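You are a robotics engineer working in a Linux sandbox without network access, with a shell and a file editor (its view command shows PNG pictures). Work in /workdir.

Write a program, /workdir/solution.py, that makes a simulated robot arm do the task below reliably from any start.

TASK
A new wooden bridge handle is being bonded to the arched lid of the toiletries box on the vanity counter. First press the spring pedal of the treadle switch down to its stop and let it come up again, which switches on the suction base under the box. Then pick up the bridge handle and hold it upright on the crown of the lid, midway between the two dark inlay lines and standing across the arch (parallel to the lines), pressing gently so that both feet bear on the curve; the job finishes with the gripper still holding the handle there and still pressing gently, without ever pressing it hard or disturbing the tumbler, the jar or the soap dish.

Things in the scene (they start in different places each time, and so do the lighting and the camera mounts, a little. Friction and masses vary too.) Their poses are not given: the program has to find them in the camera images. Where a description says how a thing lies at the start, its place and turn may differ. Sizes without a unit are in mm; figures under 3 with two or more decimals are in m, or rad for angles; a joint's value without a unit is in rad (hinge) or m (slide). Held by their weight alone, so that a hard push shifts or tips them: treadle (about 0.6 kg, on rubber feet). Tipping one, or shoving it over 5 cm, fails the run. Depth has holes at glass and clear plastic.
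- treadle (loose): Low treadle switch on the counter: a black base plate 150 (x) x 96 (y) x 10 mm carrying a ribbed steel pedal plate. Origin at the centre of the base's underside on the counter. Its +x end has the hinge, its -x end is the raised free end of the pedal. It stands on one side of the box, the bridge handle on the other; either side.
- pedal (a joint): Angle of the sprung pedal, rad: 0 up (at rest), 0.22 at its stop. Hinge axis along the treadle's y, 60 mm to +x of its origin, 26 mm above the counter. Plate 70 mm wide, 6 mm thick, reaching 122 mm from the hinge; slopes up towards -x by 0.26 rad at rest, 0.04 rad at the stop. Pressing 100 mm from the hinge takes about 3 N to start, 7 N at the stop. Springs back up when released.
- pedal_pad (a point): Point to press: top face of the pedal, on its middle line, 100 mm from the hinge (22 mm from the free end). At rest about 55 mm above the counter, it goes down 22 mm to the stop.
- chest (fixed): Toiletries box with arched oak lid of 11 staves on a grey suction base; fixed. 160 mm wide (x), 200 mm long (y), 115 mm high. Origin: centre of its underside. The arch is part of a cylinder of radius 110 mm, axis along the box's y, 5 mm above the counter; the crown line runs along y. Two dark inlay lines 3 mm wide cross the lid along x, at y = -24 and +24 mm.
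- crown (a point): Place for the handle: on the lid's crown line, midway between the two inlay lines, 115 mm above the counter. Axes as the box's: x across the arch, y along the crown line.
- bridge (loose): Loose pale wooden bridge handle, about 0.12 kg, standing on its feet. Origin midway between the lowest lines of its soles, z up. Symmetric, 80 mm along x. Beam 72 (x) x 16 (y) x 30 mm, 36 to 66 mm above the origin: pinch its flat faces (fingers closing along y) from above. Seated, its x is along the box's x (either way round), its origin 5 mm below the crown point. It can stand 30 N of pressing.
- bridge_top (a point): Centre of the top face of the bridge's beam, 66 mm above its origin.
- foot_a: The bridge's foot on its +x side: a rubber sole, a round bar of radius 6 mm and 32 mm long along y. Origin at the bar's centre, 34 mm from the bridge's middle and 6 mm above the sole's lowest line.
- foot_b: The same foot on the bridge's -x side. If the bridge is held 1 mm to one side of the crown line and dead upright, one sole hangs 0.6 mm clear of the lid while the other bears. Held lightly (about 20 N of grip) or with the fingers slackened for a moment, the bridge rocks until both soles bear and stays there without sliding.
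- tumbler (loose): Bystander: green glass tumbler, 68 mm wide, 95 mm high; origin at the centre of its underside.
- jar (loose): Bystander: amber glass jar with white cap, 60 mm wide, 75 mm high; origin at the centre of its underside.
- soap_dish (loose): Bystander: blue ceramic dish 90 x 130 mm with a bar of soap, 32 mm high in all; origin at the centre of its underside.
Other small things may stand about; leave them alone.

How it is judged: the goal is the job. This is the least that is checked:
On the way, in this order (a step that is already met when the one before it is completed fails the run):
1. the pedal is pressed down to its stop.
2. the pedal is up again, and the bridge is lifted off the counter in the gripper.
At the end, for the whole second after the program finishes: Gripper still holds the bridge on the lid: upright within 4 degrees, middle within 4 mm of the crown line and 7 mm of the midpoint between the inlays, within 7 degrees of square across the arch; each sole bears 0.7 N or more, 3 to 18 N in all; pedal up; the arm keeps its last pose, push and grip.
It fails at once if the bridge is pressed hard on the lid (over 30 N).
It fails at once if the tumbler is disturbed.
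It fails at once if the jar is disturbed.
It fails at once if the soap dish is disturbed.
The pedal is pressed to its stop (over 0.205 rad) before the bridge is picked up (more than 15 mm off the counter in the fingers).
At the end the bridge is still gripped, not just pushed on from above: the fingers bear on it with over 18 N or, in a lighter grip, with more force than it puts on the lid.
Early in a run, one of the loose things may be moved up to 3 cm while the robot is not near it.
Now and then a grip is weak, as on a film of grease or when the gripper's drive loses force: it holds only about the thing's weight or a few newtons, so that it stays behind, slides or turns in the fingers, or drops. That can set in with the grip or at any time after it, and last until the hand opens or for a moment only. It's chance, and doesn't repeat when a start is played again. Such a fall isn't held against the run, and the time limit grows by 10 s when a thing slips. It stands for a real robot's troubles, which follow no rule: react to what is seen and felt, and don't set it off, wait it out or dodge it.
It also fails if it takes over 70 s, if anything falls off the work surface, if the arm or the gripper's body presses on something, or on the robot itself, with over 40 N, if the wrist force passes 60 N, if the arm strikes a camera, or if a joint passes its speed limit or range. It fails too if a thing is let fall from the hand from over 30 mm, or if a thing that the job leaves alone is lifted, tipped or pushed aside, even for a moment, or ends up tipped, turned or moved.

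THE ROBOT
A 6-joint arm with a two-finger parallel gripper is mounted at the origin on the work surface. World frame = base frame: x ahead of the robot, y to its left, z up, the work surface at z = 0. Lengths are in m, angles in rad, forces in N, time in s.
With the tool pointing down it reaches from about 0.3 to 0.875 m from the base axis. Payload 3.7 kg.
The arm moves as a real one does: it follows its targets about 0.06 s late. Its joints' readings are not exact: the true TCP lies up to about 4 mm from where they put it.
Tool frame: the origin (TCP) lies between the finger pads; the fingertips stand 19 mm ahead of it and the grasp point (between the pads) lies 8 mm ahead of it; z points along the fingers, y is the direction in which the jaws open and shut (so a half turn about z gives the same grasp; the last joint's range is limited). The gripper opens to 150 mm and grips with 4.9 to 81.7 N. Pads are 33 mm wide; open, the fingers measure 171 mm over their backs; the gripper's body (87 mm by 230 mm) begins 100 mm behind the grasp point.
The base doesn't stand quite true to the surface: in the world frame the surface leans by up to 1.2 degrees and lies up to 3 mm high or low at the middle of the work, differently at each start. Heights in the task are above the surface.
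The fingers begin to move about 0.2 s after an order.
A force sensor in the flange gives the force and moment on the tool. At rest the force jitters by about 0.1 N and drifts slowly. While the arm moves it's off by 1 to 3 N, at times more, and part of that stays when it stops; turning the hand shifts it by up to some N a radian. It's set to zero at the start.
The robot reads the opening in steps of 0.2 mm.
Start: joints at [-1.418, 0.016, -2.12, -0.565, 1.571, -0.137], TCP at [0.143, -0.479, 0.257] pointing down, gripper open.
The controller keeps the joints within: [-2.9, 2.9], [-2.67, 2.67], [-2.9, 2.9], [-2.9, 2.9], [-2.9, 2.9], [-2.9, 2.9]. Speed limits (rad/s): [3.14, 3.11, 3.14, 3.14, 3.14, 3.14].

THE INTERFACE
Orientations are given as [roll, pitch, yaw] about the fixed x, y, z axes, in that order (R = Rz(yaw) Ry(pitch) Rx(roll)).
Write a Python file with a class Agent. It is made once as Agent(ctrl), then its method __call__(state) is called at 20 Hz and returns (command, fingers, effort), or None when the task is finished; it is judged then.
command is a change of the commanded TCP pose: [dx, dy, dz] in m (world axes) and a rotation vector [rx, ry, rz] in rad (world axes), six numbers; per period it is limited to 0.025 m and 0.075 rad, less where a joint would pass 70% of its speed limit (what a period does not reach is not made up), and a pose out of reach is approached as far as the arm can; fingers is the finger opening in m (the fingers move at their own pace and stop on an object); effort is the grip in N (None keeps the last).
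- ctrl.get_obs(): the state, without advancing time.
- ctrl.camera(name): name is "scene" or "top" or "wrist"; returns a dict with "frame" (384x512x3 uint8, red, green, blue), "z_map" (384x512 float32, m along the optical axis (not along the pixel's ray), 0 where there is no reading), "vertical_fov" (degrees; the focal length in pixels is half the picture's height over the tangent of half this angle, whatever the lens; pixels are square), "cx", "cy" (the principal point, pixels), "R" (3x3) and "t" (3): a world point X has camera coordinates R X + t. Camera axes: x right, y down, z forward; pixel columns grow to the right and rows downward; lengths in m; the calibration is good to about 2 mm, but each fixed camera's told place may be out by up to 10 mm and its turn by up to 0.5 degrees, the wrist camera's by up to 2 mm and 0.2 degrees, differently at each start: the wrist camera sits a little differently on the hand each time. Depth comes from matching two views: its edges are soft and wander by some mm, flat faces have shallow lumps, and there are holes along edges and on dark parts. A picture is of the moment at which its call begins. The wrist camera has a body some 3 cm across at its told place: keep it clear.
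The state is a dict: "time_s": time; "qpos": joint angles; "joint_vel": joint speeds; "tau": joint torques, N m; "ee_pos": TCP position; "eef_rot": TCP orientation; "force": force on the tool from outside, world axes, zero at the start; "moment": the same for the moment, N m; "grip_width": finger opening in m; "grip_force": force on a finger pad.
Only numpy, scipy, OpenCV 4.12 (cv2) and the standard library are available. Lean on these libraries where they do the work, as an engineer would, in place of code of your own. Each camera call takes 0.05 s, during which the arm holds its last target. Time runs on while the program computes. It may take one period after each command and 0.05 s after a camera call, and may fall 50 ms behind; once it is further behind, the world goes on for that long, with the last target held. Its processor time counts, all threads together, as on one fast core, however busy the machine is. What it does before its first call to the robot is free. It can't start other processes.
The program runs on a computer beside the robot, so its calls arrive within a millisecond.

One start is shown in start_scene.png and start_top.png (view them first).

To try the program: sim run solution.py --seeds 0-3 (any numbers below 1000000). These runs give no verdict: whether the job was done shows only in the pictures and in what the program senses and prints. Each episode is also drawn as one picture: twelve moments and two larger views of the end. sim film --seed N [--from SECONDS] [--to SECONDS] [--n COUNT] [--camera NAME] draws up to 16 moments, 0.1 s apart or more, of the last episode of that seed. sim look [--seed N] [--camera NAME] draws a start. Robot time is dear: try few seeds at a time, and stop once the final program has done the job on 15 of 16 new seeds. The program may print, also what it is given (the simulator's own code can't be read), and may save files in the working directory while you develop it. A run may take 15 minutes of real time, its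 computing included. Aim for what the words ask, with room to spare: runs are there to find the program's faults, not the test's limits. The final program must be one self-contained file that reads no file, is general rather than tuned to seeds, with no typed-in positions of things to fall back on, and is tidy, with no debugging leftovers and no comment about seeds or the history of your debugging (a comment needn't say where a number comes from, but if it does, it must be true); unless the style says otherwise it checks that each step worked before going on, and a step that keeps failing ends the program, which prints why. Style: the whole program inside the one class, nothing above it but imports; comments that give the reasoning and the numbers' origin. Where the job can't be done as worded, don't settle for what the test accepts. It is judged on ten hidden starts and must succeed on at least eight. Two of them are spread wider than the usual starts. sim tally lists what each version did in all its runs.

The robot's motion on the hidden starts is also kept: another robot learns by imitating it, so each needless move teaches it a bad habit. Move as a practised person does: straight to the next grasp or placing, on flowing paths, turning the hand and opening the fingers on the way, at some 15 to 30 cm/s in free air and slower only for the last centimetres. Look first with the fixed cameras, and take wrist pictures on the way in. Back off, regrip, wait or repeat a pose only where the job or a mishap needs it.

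View /workdir/start_scene.png

View /workdir/start_top.png

```bash
cd /workdir; ls -la; sim --help; sim run --help; sim look --help; sim film --help; nproc; python3 -c "import matplotlib; print('mpl')"; python3 -V
```

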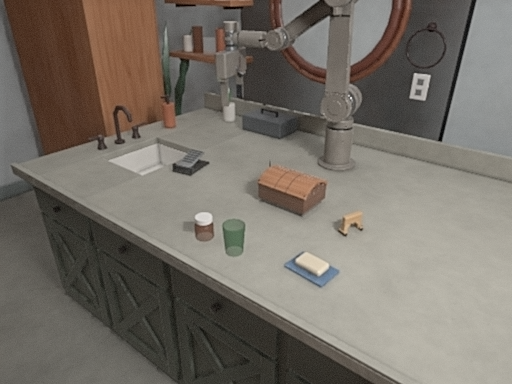

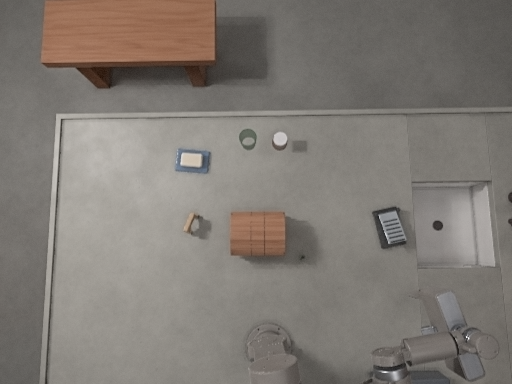

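```text
total 500
drwxr-xr-x  3 agent agent   4096 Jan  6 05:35 .
drwxr-xr-x 23 root  root    4096 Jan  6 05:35 ..
drwxr-xr-x  2 agent agent   4096 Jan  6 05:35 pics
-rw-r--r--  1 agent agent 274378 Jan  1  1970 start_scene.png
-rw-r--r--  1 agent agent 224217 Jan  1  1970 start_top.png
usage: sim [-h] {run,look,film,tally} ...

positional arguments:
  {run,look,film,tally}

options:
  -h, --help            show this help message and exit
usage: sim run [-h] [--seeds SEEDS] [--film] program

positional arguments:
  program

options:
  -h, --help     show this help message and exit
  --seeds SEEDS
  --film
usage: sim look [-h] [--seed SEED] [--camera CAMERA]

options:
  -h, --help       show this help message and exit
  --seed SEED
  --camera CAMERA
usage: sim film [-h] [--seed SEED] [--from START] [--to STOP] [--n N]
                [--camera CAMERA]

options:
  -h, --help       show this help message and exit
  --seed SEED
  --from START
  --to STOP
  --n N
  --camera CAMERA
4
Python 3.13.15
Traceback (most recent call last):
  File "<string>", line 1, in <module>
    import matplotlib; print('mpl')
    ^^^^^^^^^^^^^^^^^
ModuleNotFoundError: No module named 'matplotlib'
```

```bash
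cd /workdir; mkdir -p data; cat > grab.py <<'E'
import numpy as np, pickle, time, os
class Agent:
    def __init__(s, ctrl):
        s.c=ctrl
    def __call__(s, st):
        d={n:s.c.camera(n) for n in ("top","scene","wrist")}
        d['st']=st
        fn='/workdir/data/g%d.pkl'%time.time_ns()
        pickle.dump(d,open(fn,'wb'))
        print(fn)
        return None
E
sim run grab.py --seeds 0-7; ls data pics; sim tally
```

```text
seed 0: ran (1.45 s)
  peaks (forces smoothed over 0.04 s; joint_speed as a share of its limit): {'wrist_N': 0.03, 'joint_speed': 0.0}
  printed:
    /workdir/data/g1799213748798605924.pkl
seed 1: ran (1.45 s)
  peaks (forces smoothed over 0.04 s; joint_speed as a share of its limit): {'wrist_N': 0.01, 'joint_speed': 0.0}
  printed:
    /workdir/data/g1799213748927159476.pkl
seed 2: ran (1.45 s)
  peaks (forces smoothed over 0.04 s; joint_speed as a share of its limit): {'wrist_N': 0.03, 'joint_speed': 0.0}
  printed:
    /workdir/data/g1799213749014420391.pkl
seed 3: ran (1.45 s)
  peaks (forces smoothed over 0.04 s; joint_speed as a share of its limit): {'wrist_N': 0.02, 'joint_speed': 0.0}
  printed:
    /workdir/data/g1799213748591816126.pkl
seed 4: ran (1.45 s)
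  peaks (forces smoothed over 0.04 s; joint_speed as a share of its limit): {'wrist_N': 0.01, 'joint_speed': 0.0}
  printed:
    /workdir/data/g1799213752370894061.pkl
seed 5: ran (1.45 s)
  peaks (forces smoothed over 0.04 s; joint_speed as a share of its limit): {'wrist_N': 0.02, 'joint_speed': 0.0}
  printed:
    /workdir/data/g1799213752362851382.pkl
seed 6: ran (1.45 s)
  peaks (forces smoothed over 0.04 s; joint_speed as a share of its limit): {'wrist_N': 0.04, 'joint_speed': 0.0}
  printed:
    /workdir/data/g1799213752795094976.pkl
seed 7: ran (1.45 s)
  peaks (forces smoothed over 0.04 s; joint_speed as a share of its limit): {'wrist_N': 0.03, 'joint_speed': 0.0}
  printed:
    /workdir/data/g1799213752430521928.pkl
8 run
data:
g1799213748591816126.pkl
g1799213748798605924.pkl
g1799213748927159476.pkl
g1799213749014420391.pkl
g1799213752362851382.pkl
g1799213752370894061.pkl
g1799213752430521928.pkl
g1799213752795094976.pkl

pics:
version 1, grab.py: 8 runs, on seeds 0-7; peak wrist force 0 N, highest fall 0 mm, largest shift of a thing to be left alone 0 mm
The program as it stands hasn't run.
```

```bash
cd /workdir/data; i=0; for f in 48798605924 48927159476 49014420391 48591816126 52370894061 52362851382 52795094976 52430521928; do mv g17992137$f.pkl s$i.pkl; i=$((i+1)); done; cd ..; cat > v.py <<'E'
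import pickle,numpy as np,cv2
np.set_printoptions(precision=4,suppress=True)
D=[pickle.load(open(f'data/s{i}.pkl','rb')) for i in range(8)]
print(D[0]['st'])
for d in D[:3]:
  for n in ('top','scene','wrist'):
    c=d[n];print(n,c['vertical_fov'],c['cx'],c['cy'],-np.array(c['R']).T@c['t'],np.array(c['R']).ravel(),list(c))
for n in ('top','scene'):
  im=[d[n]['frame'][:,:,::-1] for d in D]+[D[0]['wrist']['frame'][:,:,::-1]]
  cv2.imwrite(f'{n}.png',np.vstack([np.hstack(im[i:i+3]) for i in (0,3,6)]))
E
python3 v.py
```

View /workdir/top.png

View /workdir/scene.png

```text
{'time_s': 0.0, 'qpos': array([-1.4178,  0.0162, -2.1204, -0.5643,  1.5708, -0.1368]), 'joint_vel': array([ 0.0018, -0.0035, -0.0035, -0.0007, -0.0024, -0.0004]), 'tau': array([ -0.0654, -20.8963,  16.8343,  -4.7822,  -0.0083,   0.0044]), 'ee_pos': array([ 0.1428, -0.4786,  0.2569]), 'eef_rot': array([-3.1414,  0.0016, -1.281 ]), 'force': array([0., 0., 0.]), 'moment': array([-0.0001, -0.001 ,  0.0006]), 'grip_force': 0.0, 'grip_width': 0.149947}
top 55.09125786787155 260.6703048496378 190.15599689439284 [ 0.3759 -0.0167  1.4518] [-0.0102 -0.9999 -0.0102 -0.9875  0.0116 -0.1574  0.1575  0.0085 -0.9875] ['frame', 'z_map', 'vertical_fov', 'cx', 'cy', 'R', 't']
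scene 52.596250394465784 257.9876310130947 191.95005784291303 [1.4778 0.6871 0.721 ] [-0.6072  0.7942  0.0208  0.3767  0.3108 -0.8727 -0.6996 -0.5221 -0.4879] ['frame', 'z_map', 'vertical_fov', 'cx', 'cy', 'R', 't']
wrist 48.69534039561618 253.70140734828215 192.23484873027806 [ 0.178  -0.5542  0.4453] [-0.9583 -0.2858 -0.0003 -0.2766  0.9271  0.2529 -0.072   0.2425 -0.9675] ['frame', 'z_map', 'vertical_fov', 'cx', 'cy', 'R', 't']
top 55.09125786787155 260.6703048496378 190.15599689439284 [0.3764 0.0129 1.4713] [-0.0202 -0.9998 -0.0048 -0.9888  0.0207 -0.1478  0.1479  0.0018 -0.989 ] ['frame', 'z_map', 'vertical_fov', 'cx', 'cy', 'R', 't']
scene 52.596250394465784 257.9876310130947 191.95005784291303 [1.4934 0.6733 0.6545] [-0.5915  0.8061  0.0167  0.3595  0.2823 -0.8894 -0.7217 -0.5201 -0.4568] ['frame', 'z_map', 'vertical_fov', 'cx', 'cy', 'R', 't']
wrist 48.69534039561618 253.70140734828215 192.23484873027806 [ 0.178  -0.5542  0.4451] [-0.9583 -0.2858 -0.0003 -0.2766  0.927   0.2533 -0.0721  0.2428 -0.9674] ['frame', 'z_map', 'vertical_fov', 'cx', 'cy', 'R', 't']
top 55.09125786787155 260.6703048496378 190.15599689439284 [0.3616 0.0053 1.4779] [ 0.0113 -0.9999  0.0084 -0.986  -0.0126 -0.1664  0.1665 -0.0064 -0.986 ] ['frame', 'z_map', 'vertical_fov', 'cx', 'cy', 'R', 't']
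scene 52.596250394465784 257.9876310130947 191.95005784291303 [1.4925 0.6961 0.7041] [-0.6055  0.7958 -0.0106  0.3905  0.2856 -0.8752 -0.6934 -0.5341 -0.4837] ['frame', 'z_map', 'vertical_fov', 'cx', 'cy', 'R', 't']
wrist 48.69534039561618 253.70140734828215 192.23484873027806 [ 0.178  -0.5542  0.4451] [-0.9583 -0.2858 -0.0004 -0.2766  0.927   0.2533 -0.0721  0.2428 -0.9674] ['frame', 'z_map', 'vertical_fov', 'cx', 'cy', 'R', 't']
```

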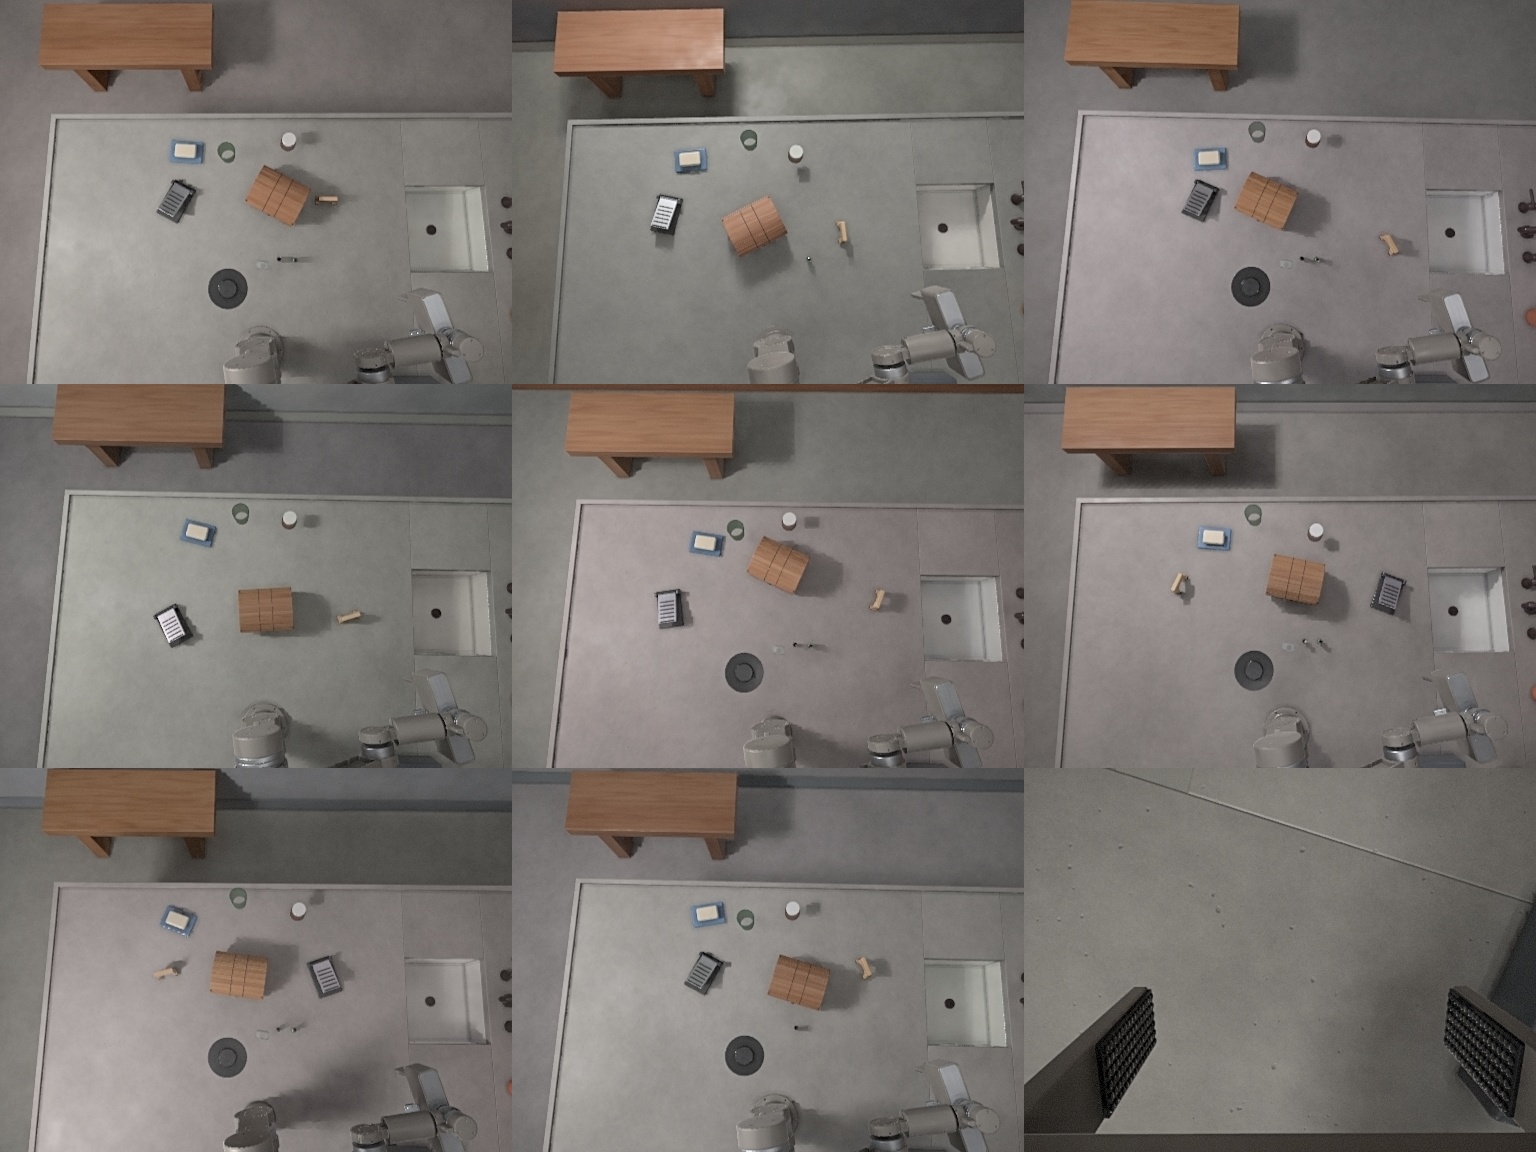

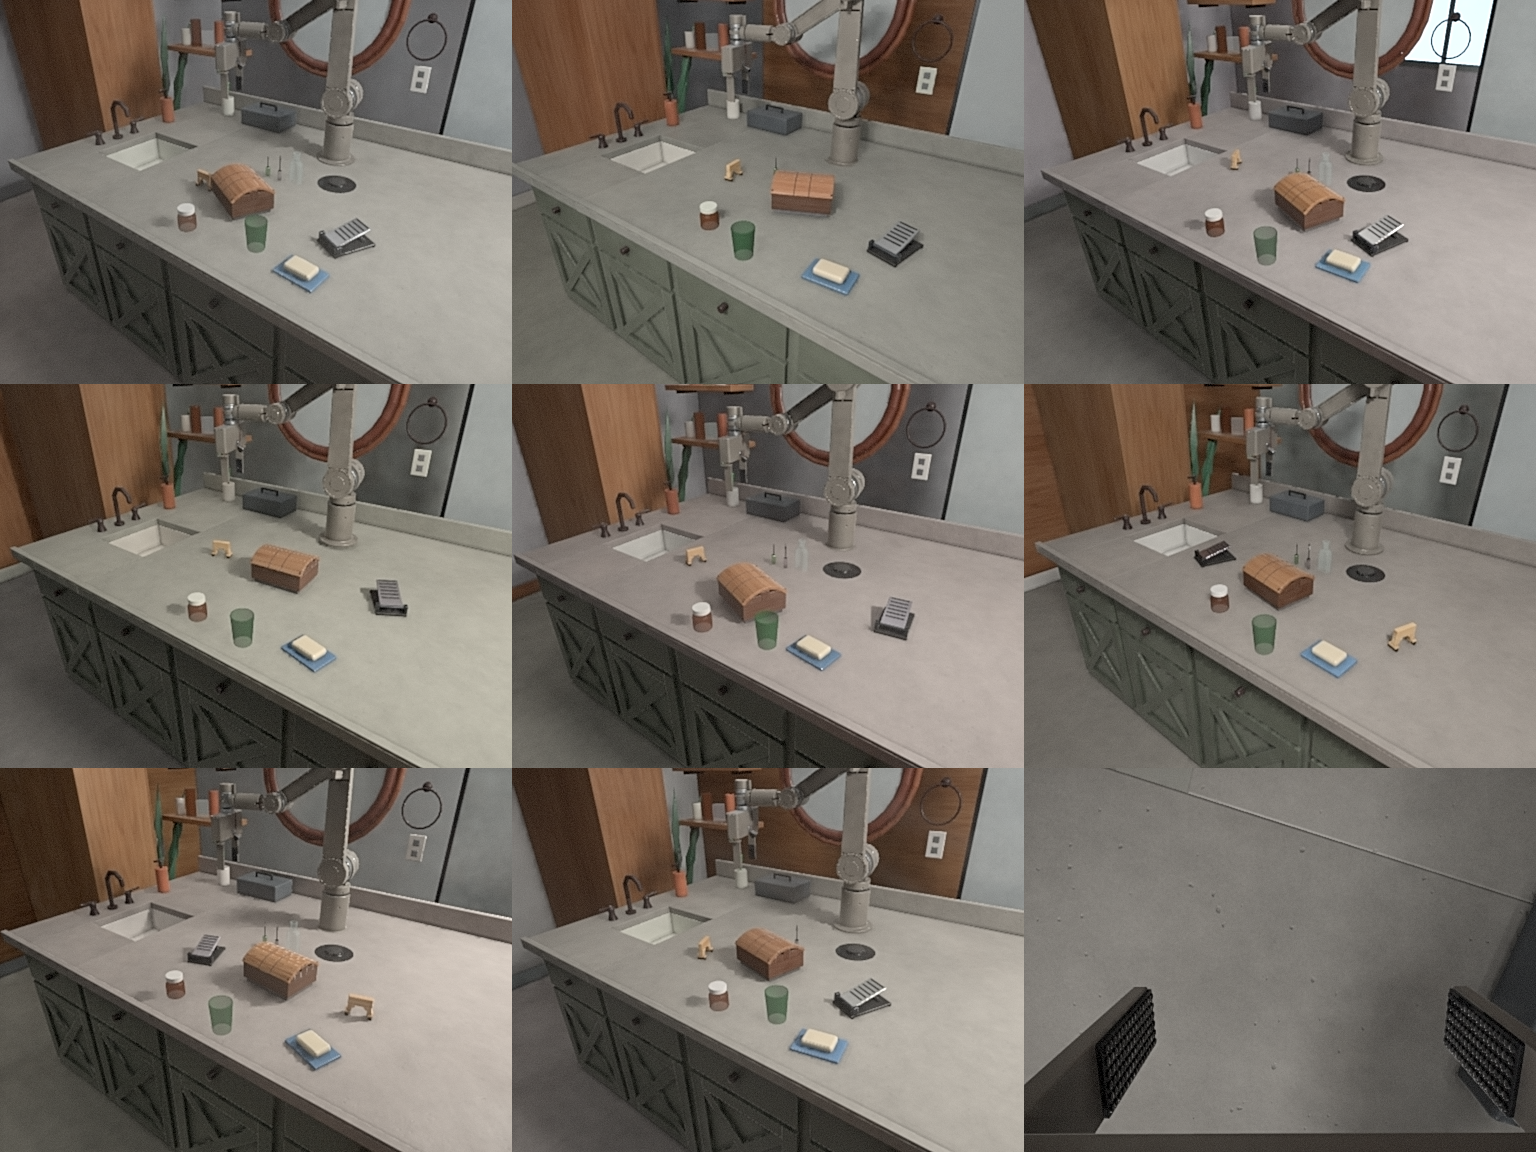

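```bash
cd /workdir; cat > u.py <<'E'
import pickle,numpy as np,cv2
np.set_printoptions(precision=4,suppress=True,linewidth=160)
def cloud(c):
    z=c['z_map'];f=192/np.tan(np.radians(c['vertical_fov'])/2)
    v,u=np.mgrid[:384,:512]
    P=np.stack([(u-c['cx'])/f*z,(v-c['cy'])/f*z,z],-1)
    return (P-c['t'])@np.array(c['R']),z>0
def plane(P,m):
    Q=P[m];k=np.abs(Q[:,2]-np.median(Q[:,2]))<.02
    for t in(.01,.005,.004,.003):
        A=np.c_[Q[:,:2],np.ones(len(Q))];p=np.linalg.lstsq(A[k],Q[k,2],rcond=None)[0];r=Q[:,2]-A@p;k=abs(r)<t
    return p,r[abs(r)<.01].std()
def hcol(h,ok,mx=.12):
    im=cv2.applyColorMap(np.clip((h+.01)/(mx+.01)*255,0,255).astype(np.uint8),cv2.COLORMAP_TURBO);im[~ok]=0;return im
E
cat > v.py <<'E'
from u import *
D=[pickle.load(open(f'data/s{i}.pkl','rb')) for i in range(8)]
rows=[]
for i,d in enumerate(D):
  r=[]
  for n in('top','scene'):
    P,ok=cloud(d[n]);m=ok&(P[...,0]>.25)&(P[...,0]<.85)&(abs(P[...,1])<.5)
    p,s=plane(P,m);print(i,n,p,p@[.55,0,1],s)
    h=P[...,2]-P[...,:2]@p[:2]-p[2]
    sl=np.s_[120:300,130:420]
    r+=[hcol(h,ok)[sl]]
    if n=='top': r+=[d[n]['frame'][:,:,::-1][sl]]
  rows.append(cv2.resize(np.hstack(r),None,fx=2,fy=2,interpolation=cv2.INTER_NEAREST))
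cv2.imwrite('a.png',np.vstack([rows[i] for i in(0,1,2,5)]))
E
python3 v.py
```

View /workdir/a.png

```text
0 top [-0.0029  0.013   0.0023] 0.0007582067392594119 0.003445641662404634
0 scene [-0.0087  0.0165  0.0136] 0.008852403298319999 0.0024078789540696766
1 top [-0.0209  0.0055  0.009 ] -0.002534683981286926 0.003559913481593681
1 scene [-0.0163  0.0017  0.002 ] -0.006949839134771046 0.0023516702671647263
2 top [0.006  0.0146 0.0054] 0.00866995507347311 0.003504504590377249
2 scene [ 0.0014  0.0206 -0.0114] -0.010651893198439472 0.002491323941094627
3 top [ 0.0184  0.     -0.0075] 0.0026546402383584994 0.0035084083756356677
3 scene [ 0.0204  0.0018 -0.0166] -0.005369278675510708 0.0023246275753009294
4 top [-0.0147 -0.0003  0.0013] -0.0067313520627852366 0.0035998183086641635
4 scene [-0.019  -0.0058  0.0266] 0.016143994746411885 0.002374731663623431
5 top [-0.0018  0.0178 -0.0025] -0.003434308902868527 0.003479357084379437
5 scene [-0.0058  0.0118  0.0119] 0.00869175279727494 0.0022951453740807926
6 top [-0.0136 -0.0002  0.0132] 0.005749717004551848 0.0034571811178274875
6 scene [-0.0114  0.0054  0.0096] 0.0032871277205679056 0.002375836141155932
7 top [ 0.0159  0.016  -0.0088] -4.277629458377882e-05 0.003441858263737113
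7 scene [0.0024 0.0179 0.005 ] 0.0063132221806226525 0.0023645851018681834
```

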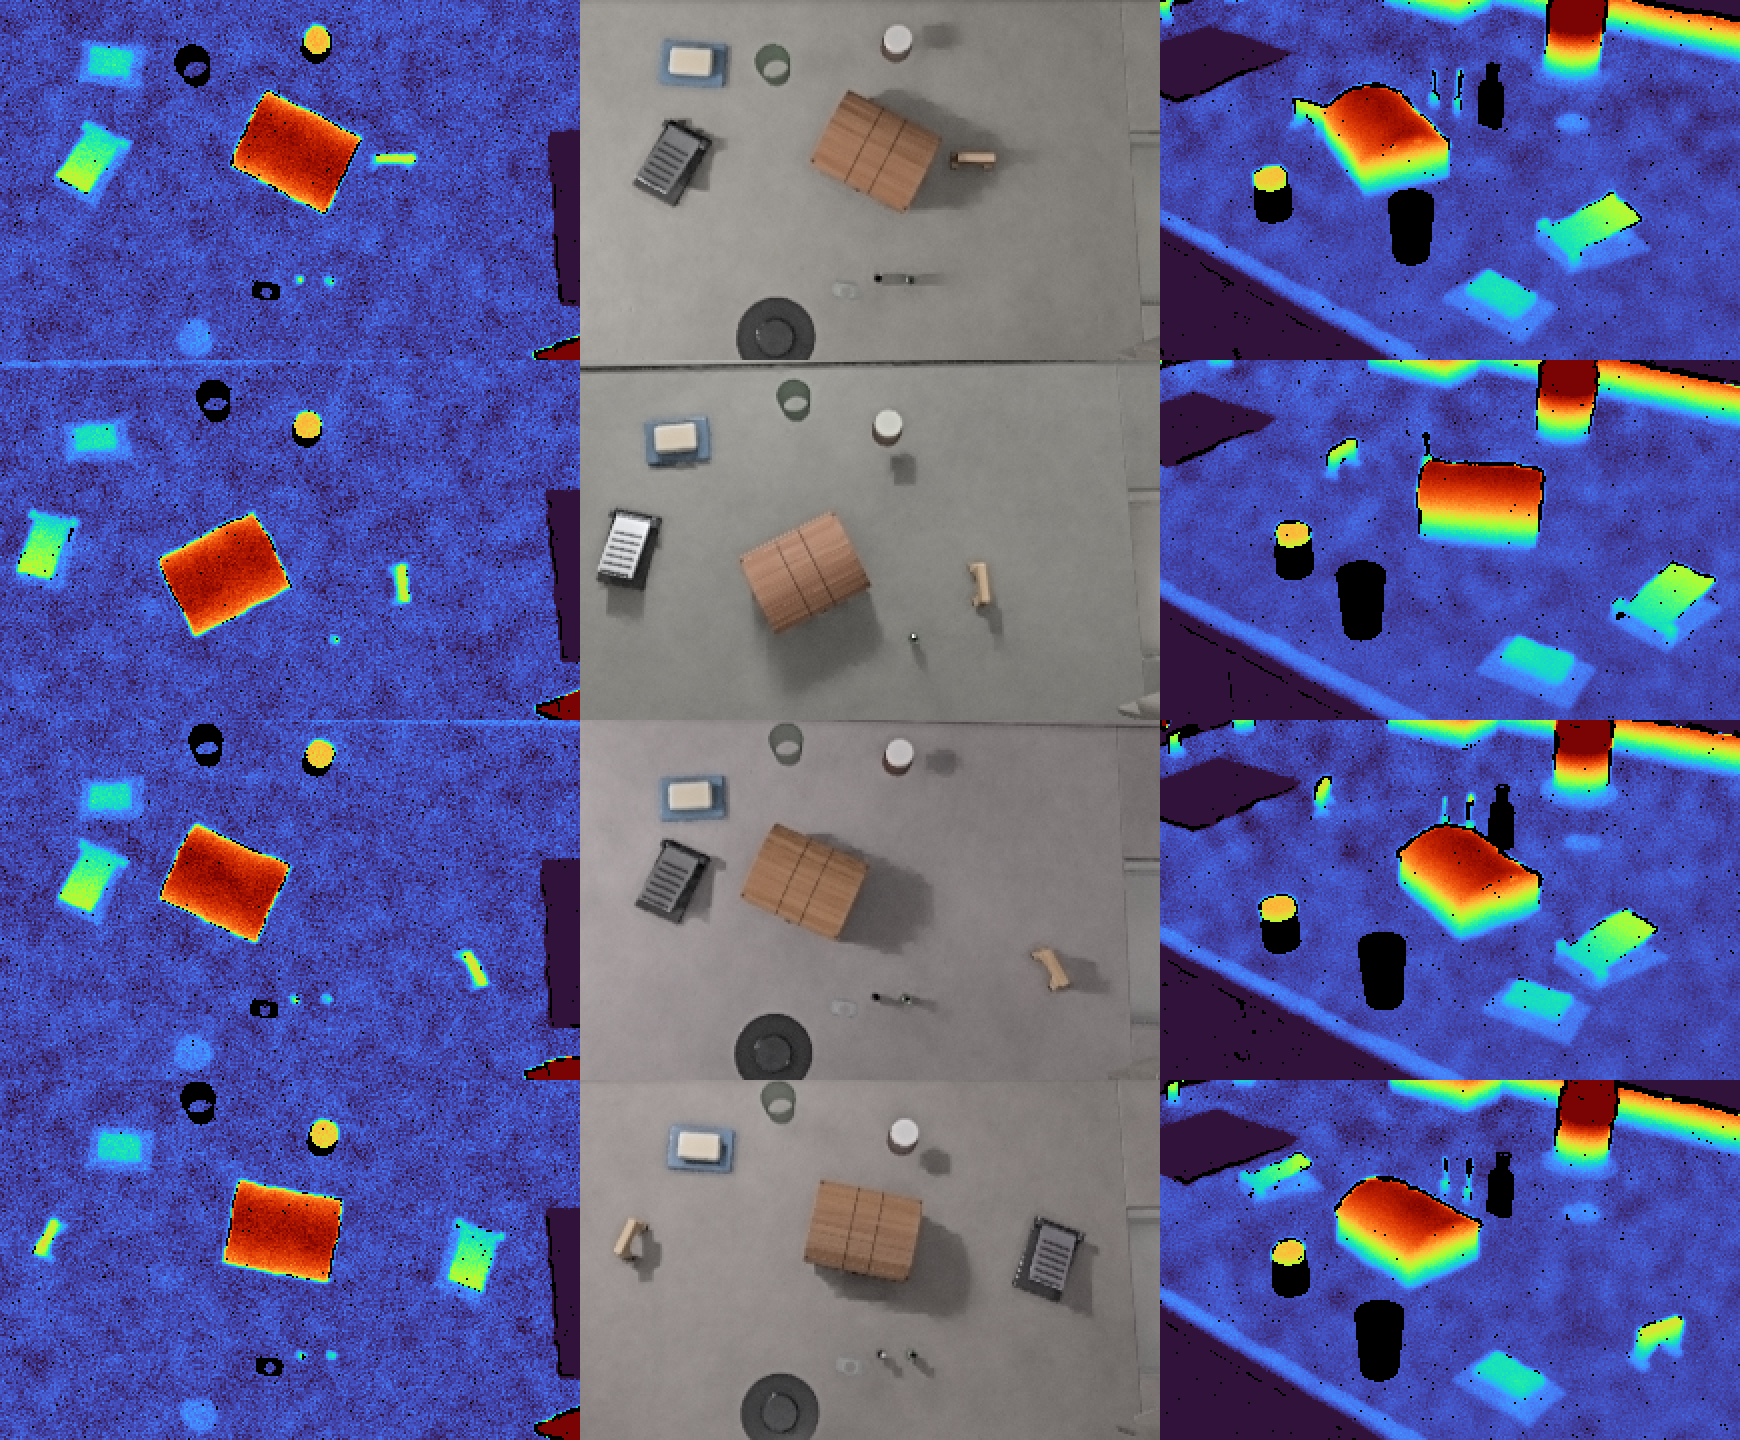

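```bash
cd /workdir; cat > fly.py <<'E'
import numpy as np, pickle, time, cv2
from scipy.spatial.transform import Rotation as Rot
def cloud(c):
    z=c['z_map'];f=192/np.tan(np.radians(c['vertical_fov'])/2)
    v,u=np.mgrid[:384,:512]
    P=np.stack([(u-c['cx'])/f*z,(v-c['cy'])/f*z,z],-1)
    return (P-c['t'])@np.array(c['R']),z>0
def survey(c):
    P,ok=cloud(c);m=ok&(P[...,0]>.25)&(P[...,0]<.85)&(abs(P[...,1])<.6)
    Q=P[m][::7];k=np.abs(Q[:,2]-np.median(Q[:,2]))<.02
    for t in(.01,.007,.007):
        A=np.c_[Q[:,:2],np.ones(len(Q))];p=np.linalg.lstsq(A[k],Q[k,2],rcond=None)[0];r=Q[:,2]-A@p;k=abs(r)<t
    h=P[...,2]-P[...,:2]@p[:2]-p[2]
    n,l=cv2.connectedComponents((m&(h>.025)&(h<.14)).astype(np.uint8));o={}
    for i in range(1,n):
        k=l==i
        if k.sum()<30: continue
        xy=P[k][:,:2];hh=h[k];c0=xy.mean(0);w,V=np.linalg.eigh(np.cov(xy.T));L=np.sqrt(12*w);top=np.percentile(hh,90)
        a=np.arctan2(V[1,1],V[0,1]);wr=lambda a:(a+np.pi/2)%np.pi-np.pi/2
        if L[0]>.13:o['chest']=(c0,wr(a+np.pi/2))
        elif L[0]<.035 and L[1]>.055 and .055<top<.075:o['bridge']=(c0,wr(a))
        elif L[1]>.1 and .045<top<.07:o['treadle']=(c0,wr(a))
    return o
class Agent:
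    def __init__(s,c): s.c=c;s.g=None;s.D=[];s.L=[]
    def __call__(s,st):
        s.st=st
        if s.g is None:
            s.p=st['ee_pos'].copy();s.yaw=st['eef_rot'][2];s.v=np.zeros(3);s.w=.15;s.g=s.run()
        s.L.append((st,s.p.copy()))
        r=next(s.g,None)
        if r is None:
            fn='/workdir/data/f%d.pkl'%time.time_ns();pickle.dump((s.D,s.L,s.o),open(fn,'wb'));print(fn)
        return r
    def pic(s,tag,n='wrist'): s.D.append((tag,s.c.get_obs(),s.c.camera(n)))
    def mv(s,g,yaw,bl=.0005):
        while np.linalg.norm(g-s.p)>bl or abs(yaw-s.yaw)>.01:
            d=g-s.p;n=np.linalg.norm(d);vd=d/max(n,1e-9)*min(.28,np.sqrt(1.2*n),n/.1)
            dv=vd-s.v;s.v=s.v+dv*min(1,.05/max(np.linalg.norm(dv),1e-9));s.p=s.p+s.v*.05
            dy=np.clip(yaw-s.yaw,-.05,.05);s.yaw+=dy
            yield np.r_[s.v*.05,0,0,dy],s.w,20
    def run(s):
        s.pic('start');s.pic('top','top');s.o=o=survey(s.D[-1][2]);print(o)
        for n,w,z in(('treadle',0,.13),('chest',.05,.2),('bridge',.05,.13)):
            s.w=w;c,a=o[n]
            yield from s.mv(np.r_[c,.2],a,.05);s.pic(n+'_mov')
            yield from s.mv(np.r_[c,z],a)
            for i in range(5): yield np.zeros(6),s.w,20
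            s.pic(n)
            yield from s.mv(np.r_[c,.2],a,.03)
E
sim run fly.py --seeds 0-1; ls pics
```

```text
seed 0: ran (11.45 s)
  peaks (forces smoothed over 0.04 s; joint_speed as a share of its limit): {'wrist_N': 3.31, 'joint_speed': 0.46}
  printed:
    {'chest': (array([ 0.56984871, -0.06652654]), np.float64(-0.5116613525530163)), 'treadle': (array([0.56857554, 0.32862066]), np.float64(-0.5275071163548937)), 'bridge': (array([ 0.56336636, -0.26082852]), np.float64(1.4795717630696892))}
    /workdir/data/f1799214391889923413.pkl
seed 1: ran (10.7 s)
  peaks (forces smoothed over 0.04 s; joint_speed as a share of its limit): {'wrist_N': 3.53, 'joint_speed': 0.44}
  printed:
    {'treadle': (array([0.511954  , 0.44050506]), np.float64(-0.2658824904674866)), 'chest': (array([0.44838779, 0.08877474]), np.float64(0.4251927614458024)), 'bridge': (array([ 0.42385769, -0.2483179 ]), np.float64(0.06507614638615644))}
    /workdir/data/f1799214391640352348.pkl
seed 0 drawn, picture: /workdir/pics/film_10_0.png
seed 1 drawn, picture: /workdir/pics/film_10_1.png
2 run
film_10_0.png
film_10_1.png
```

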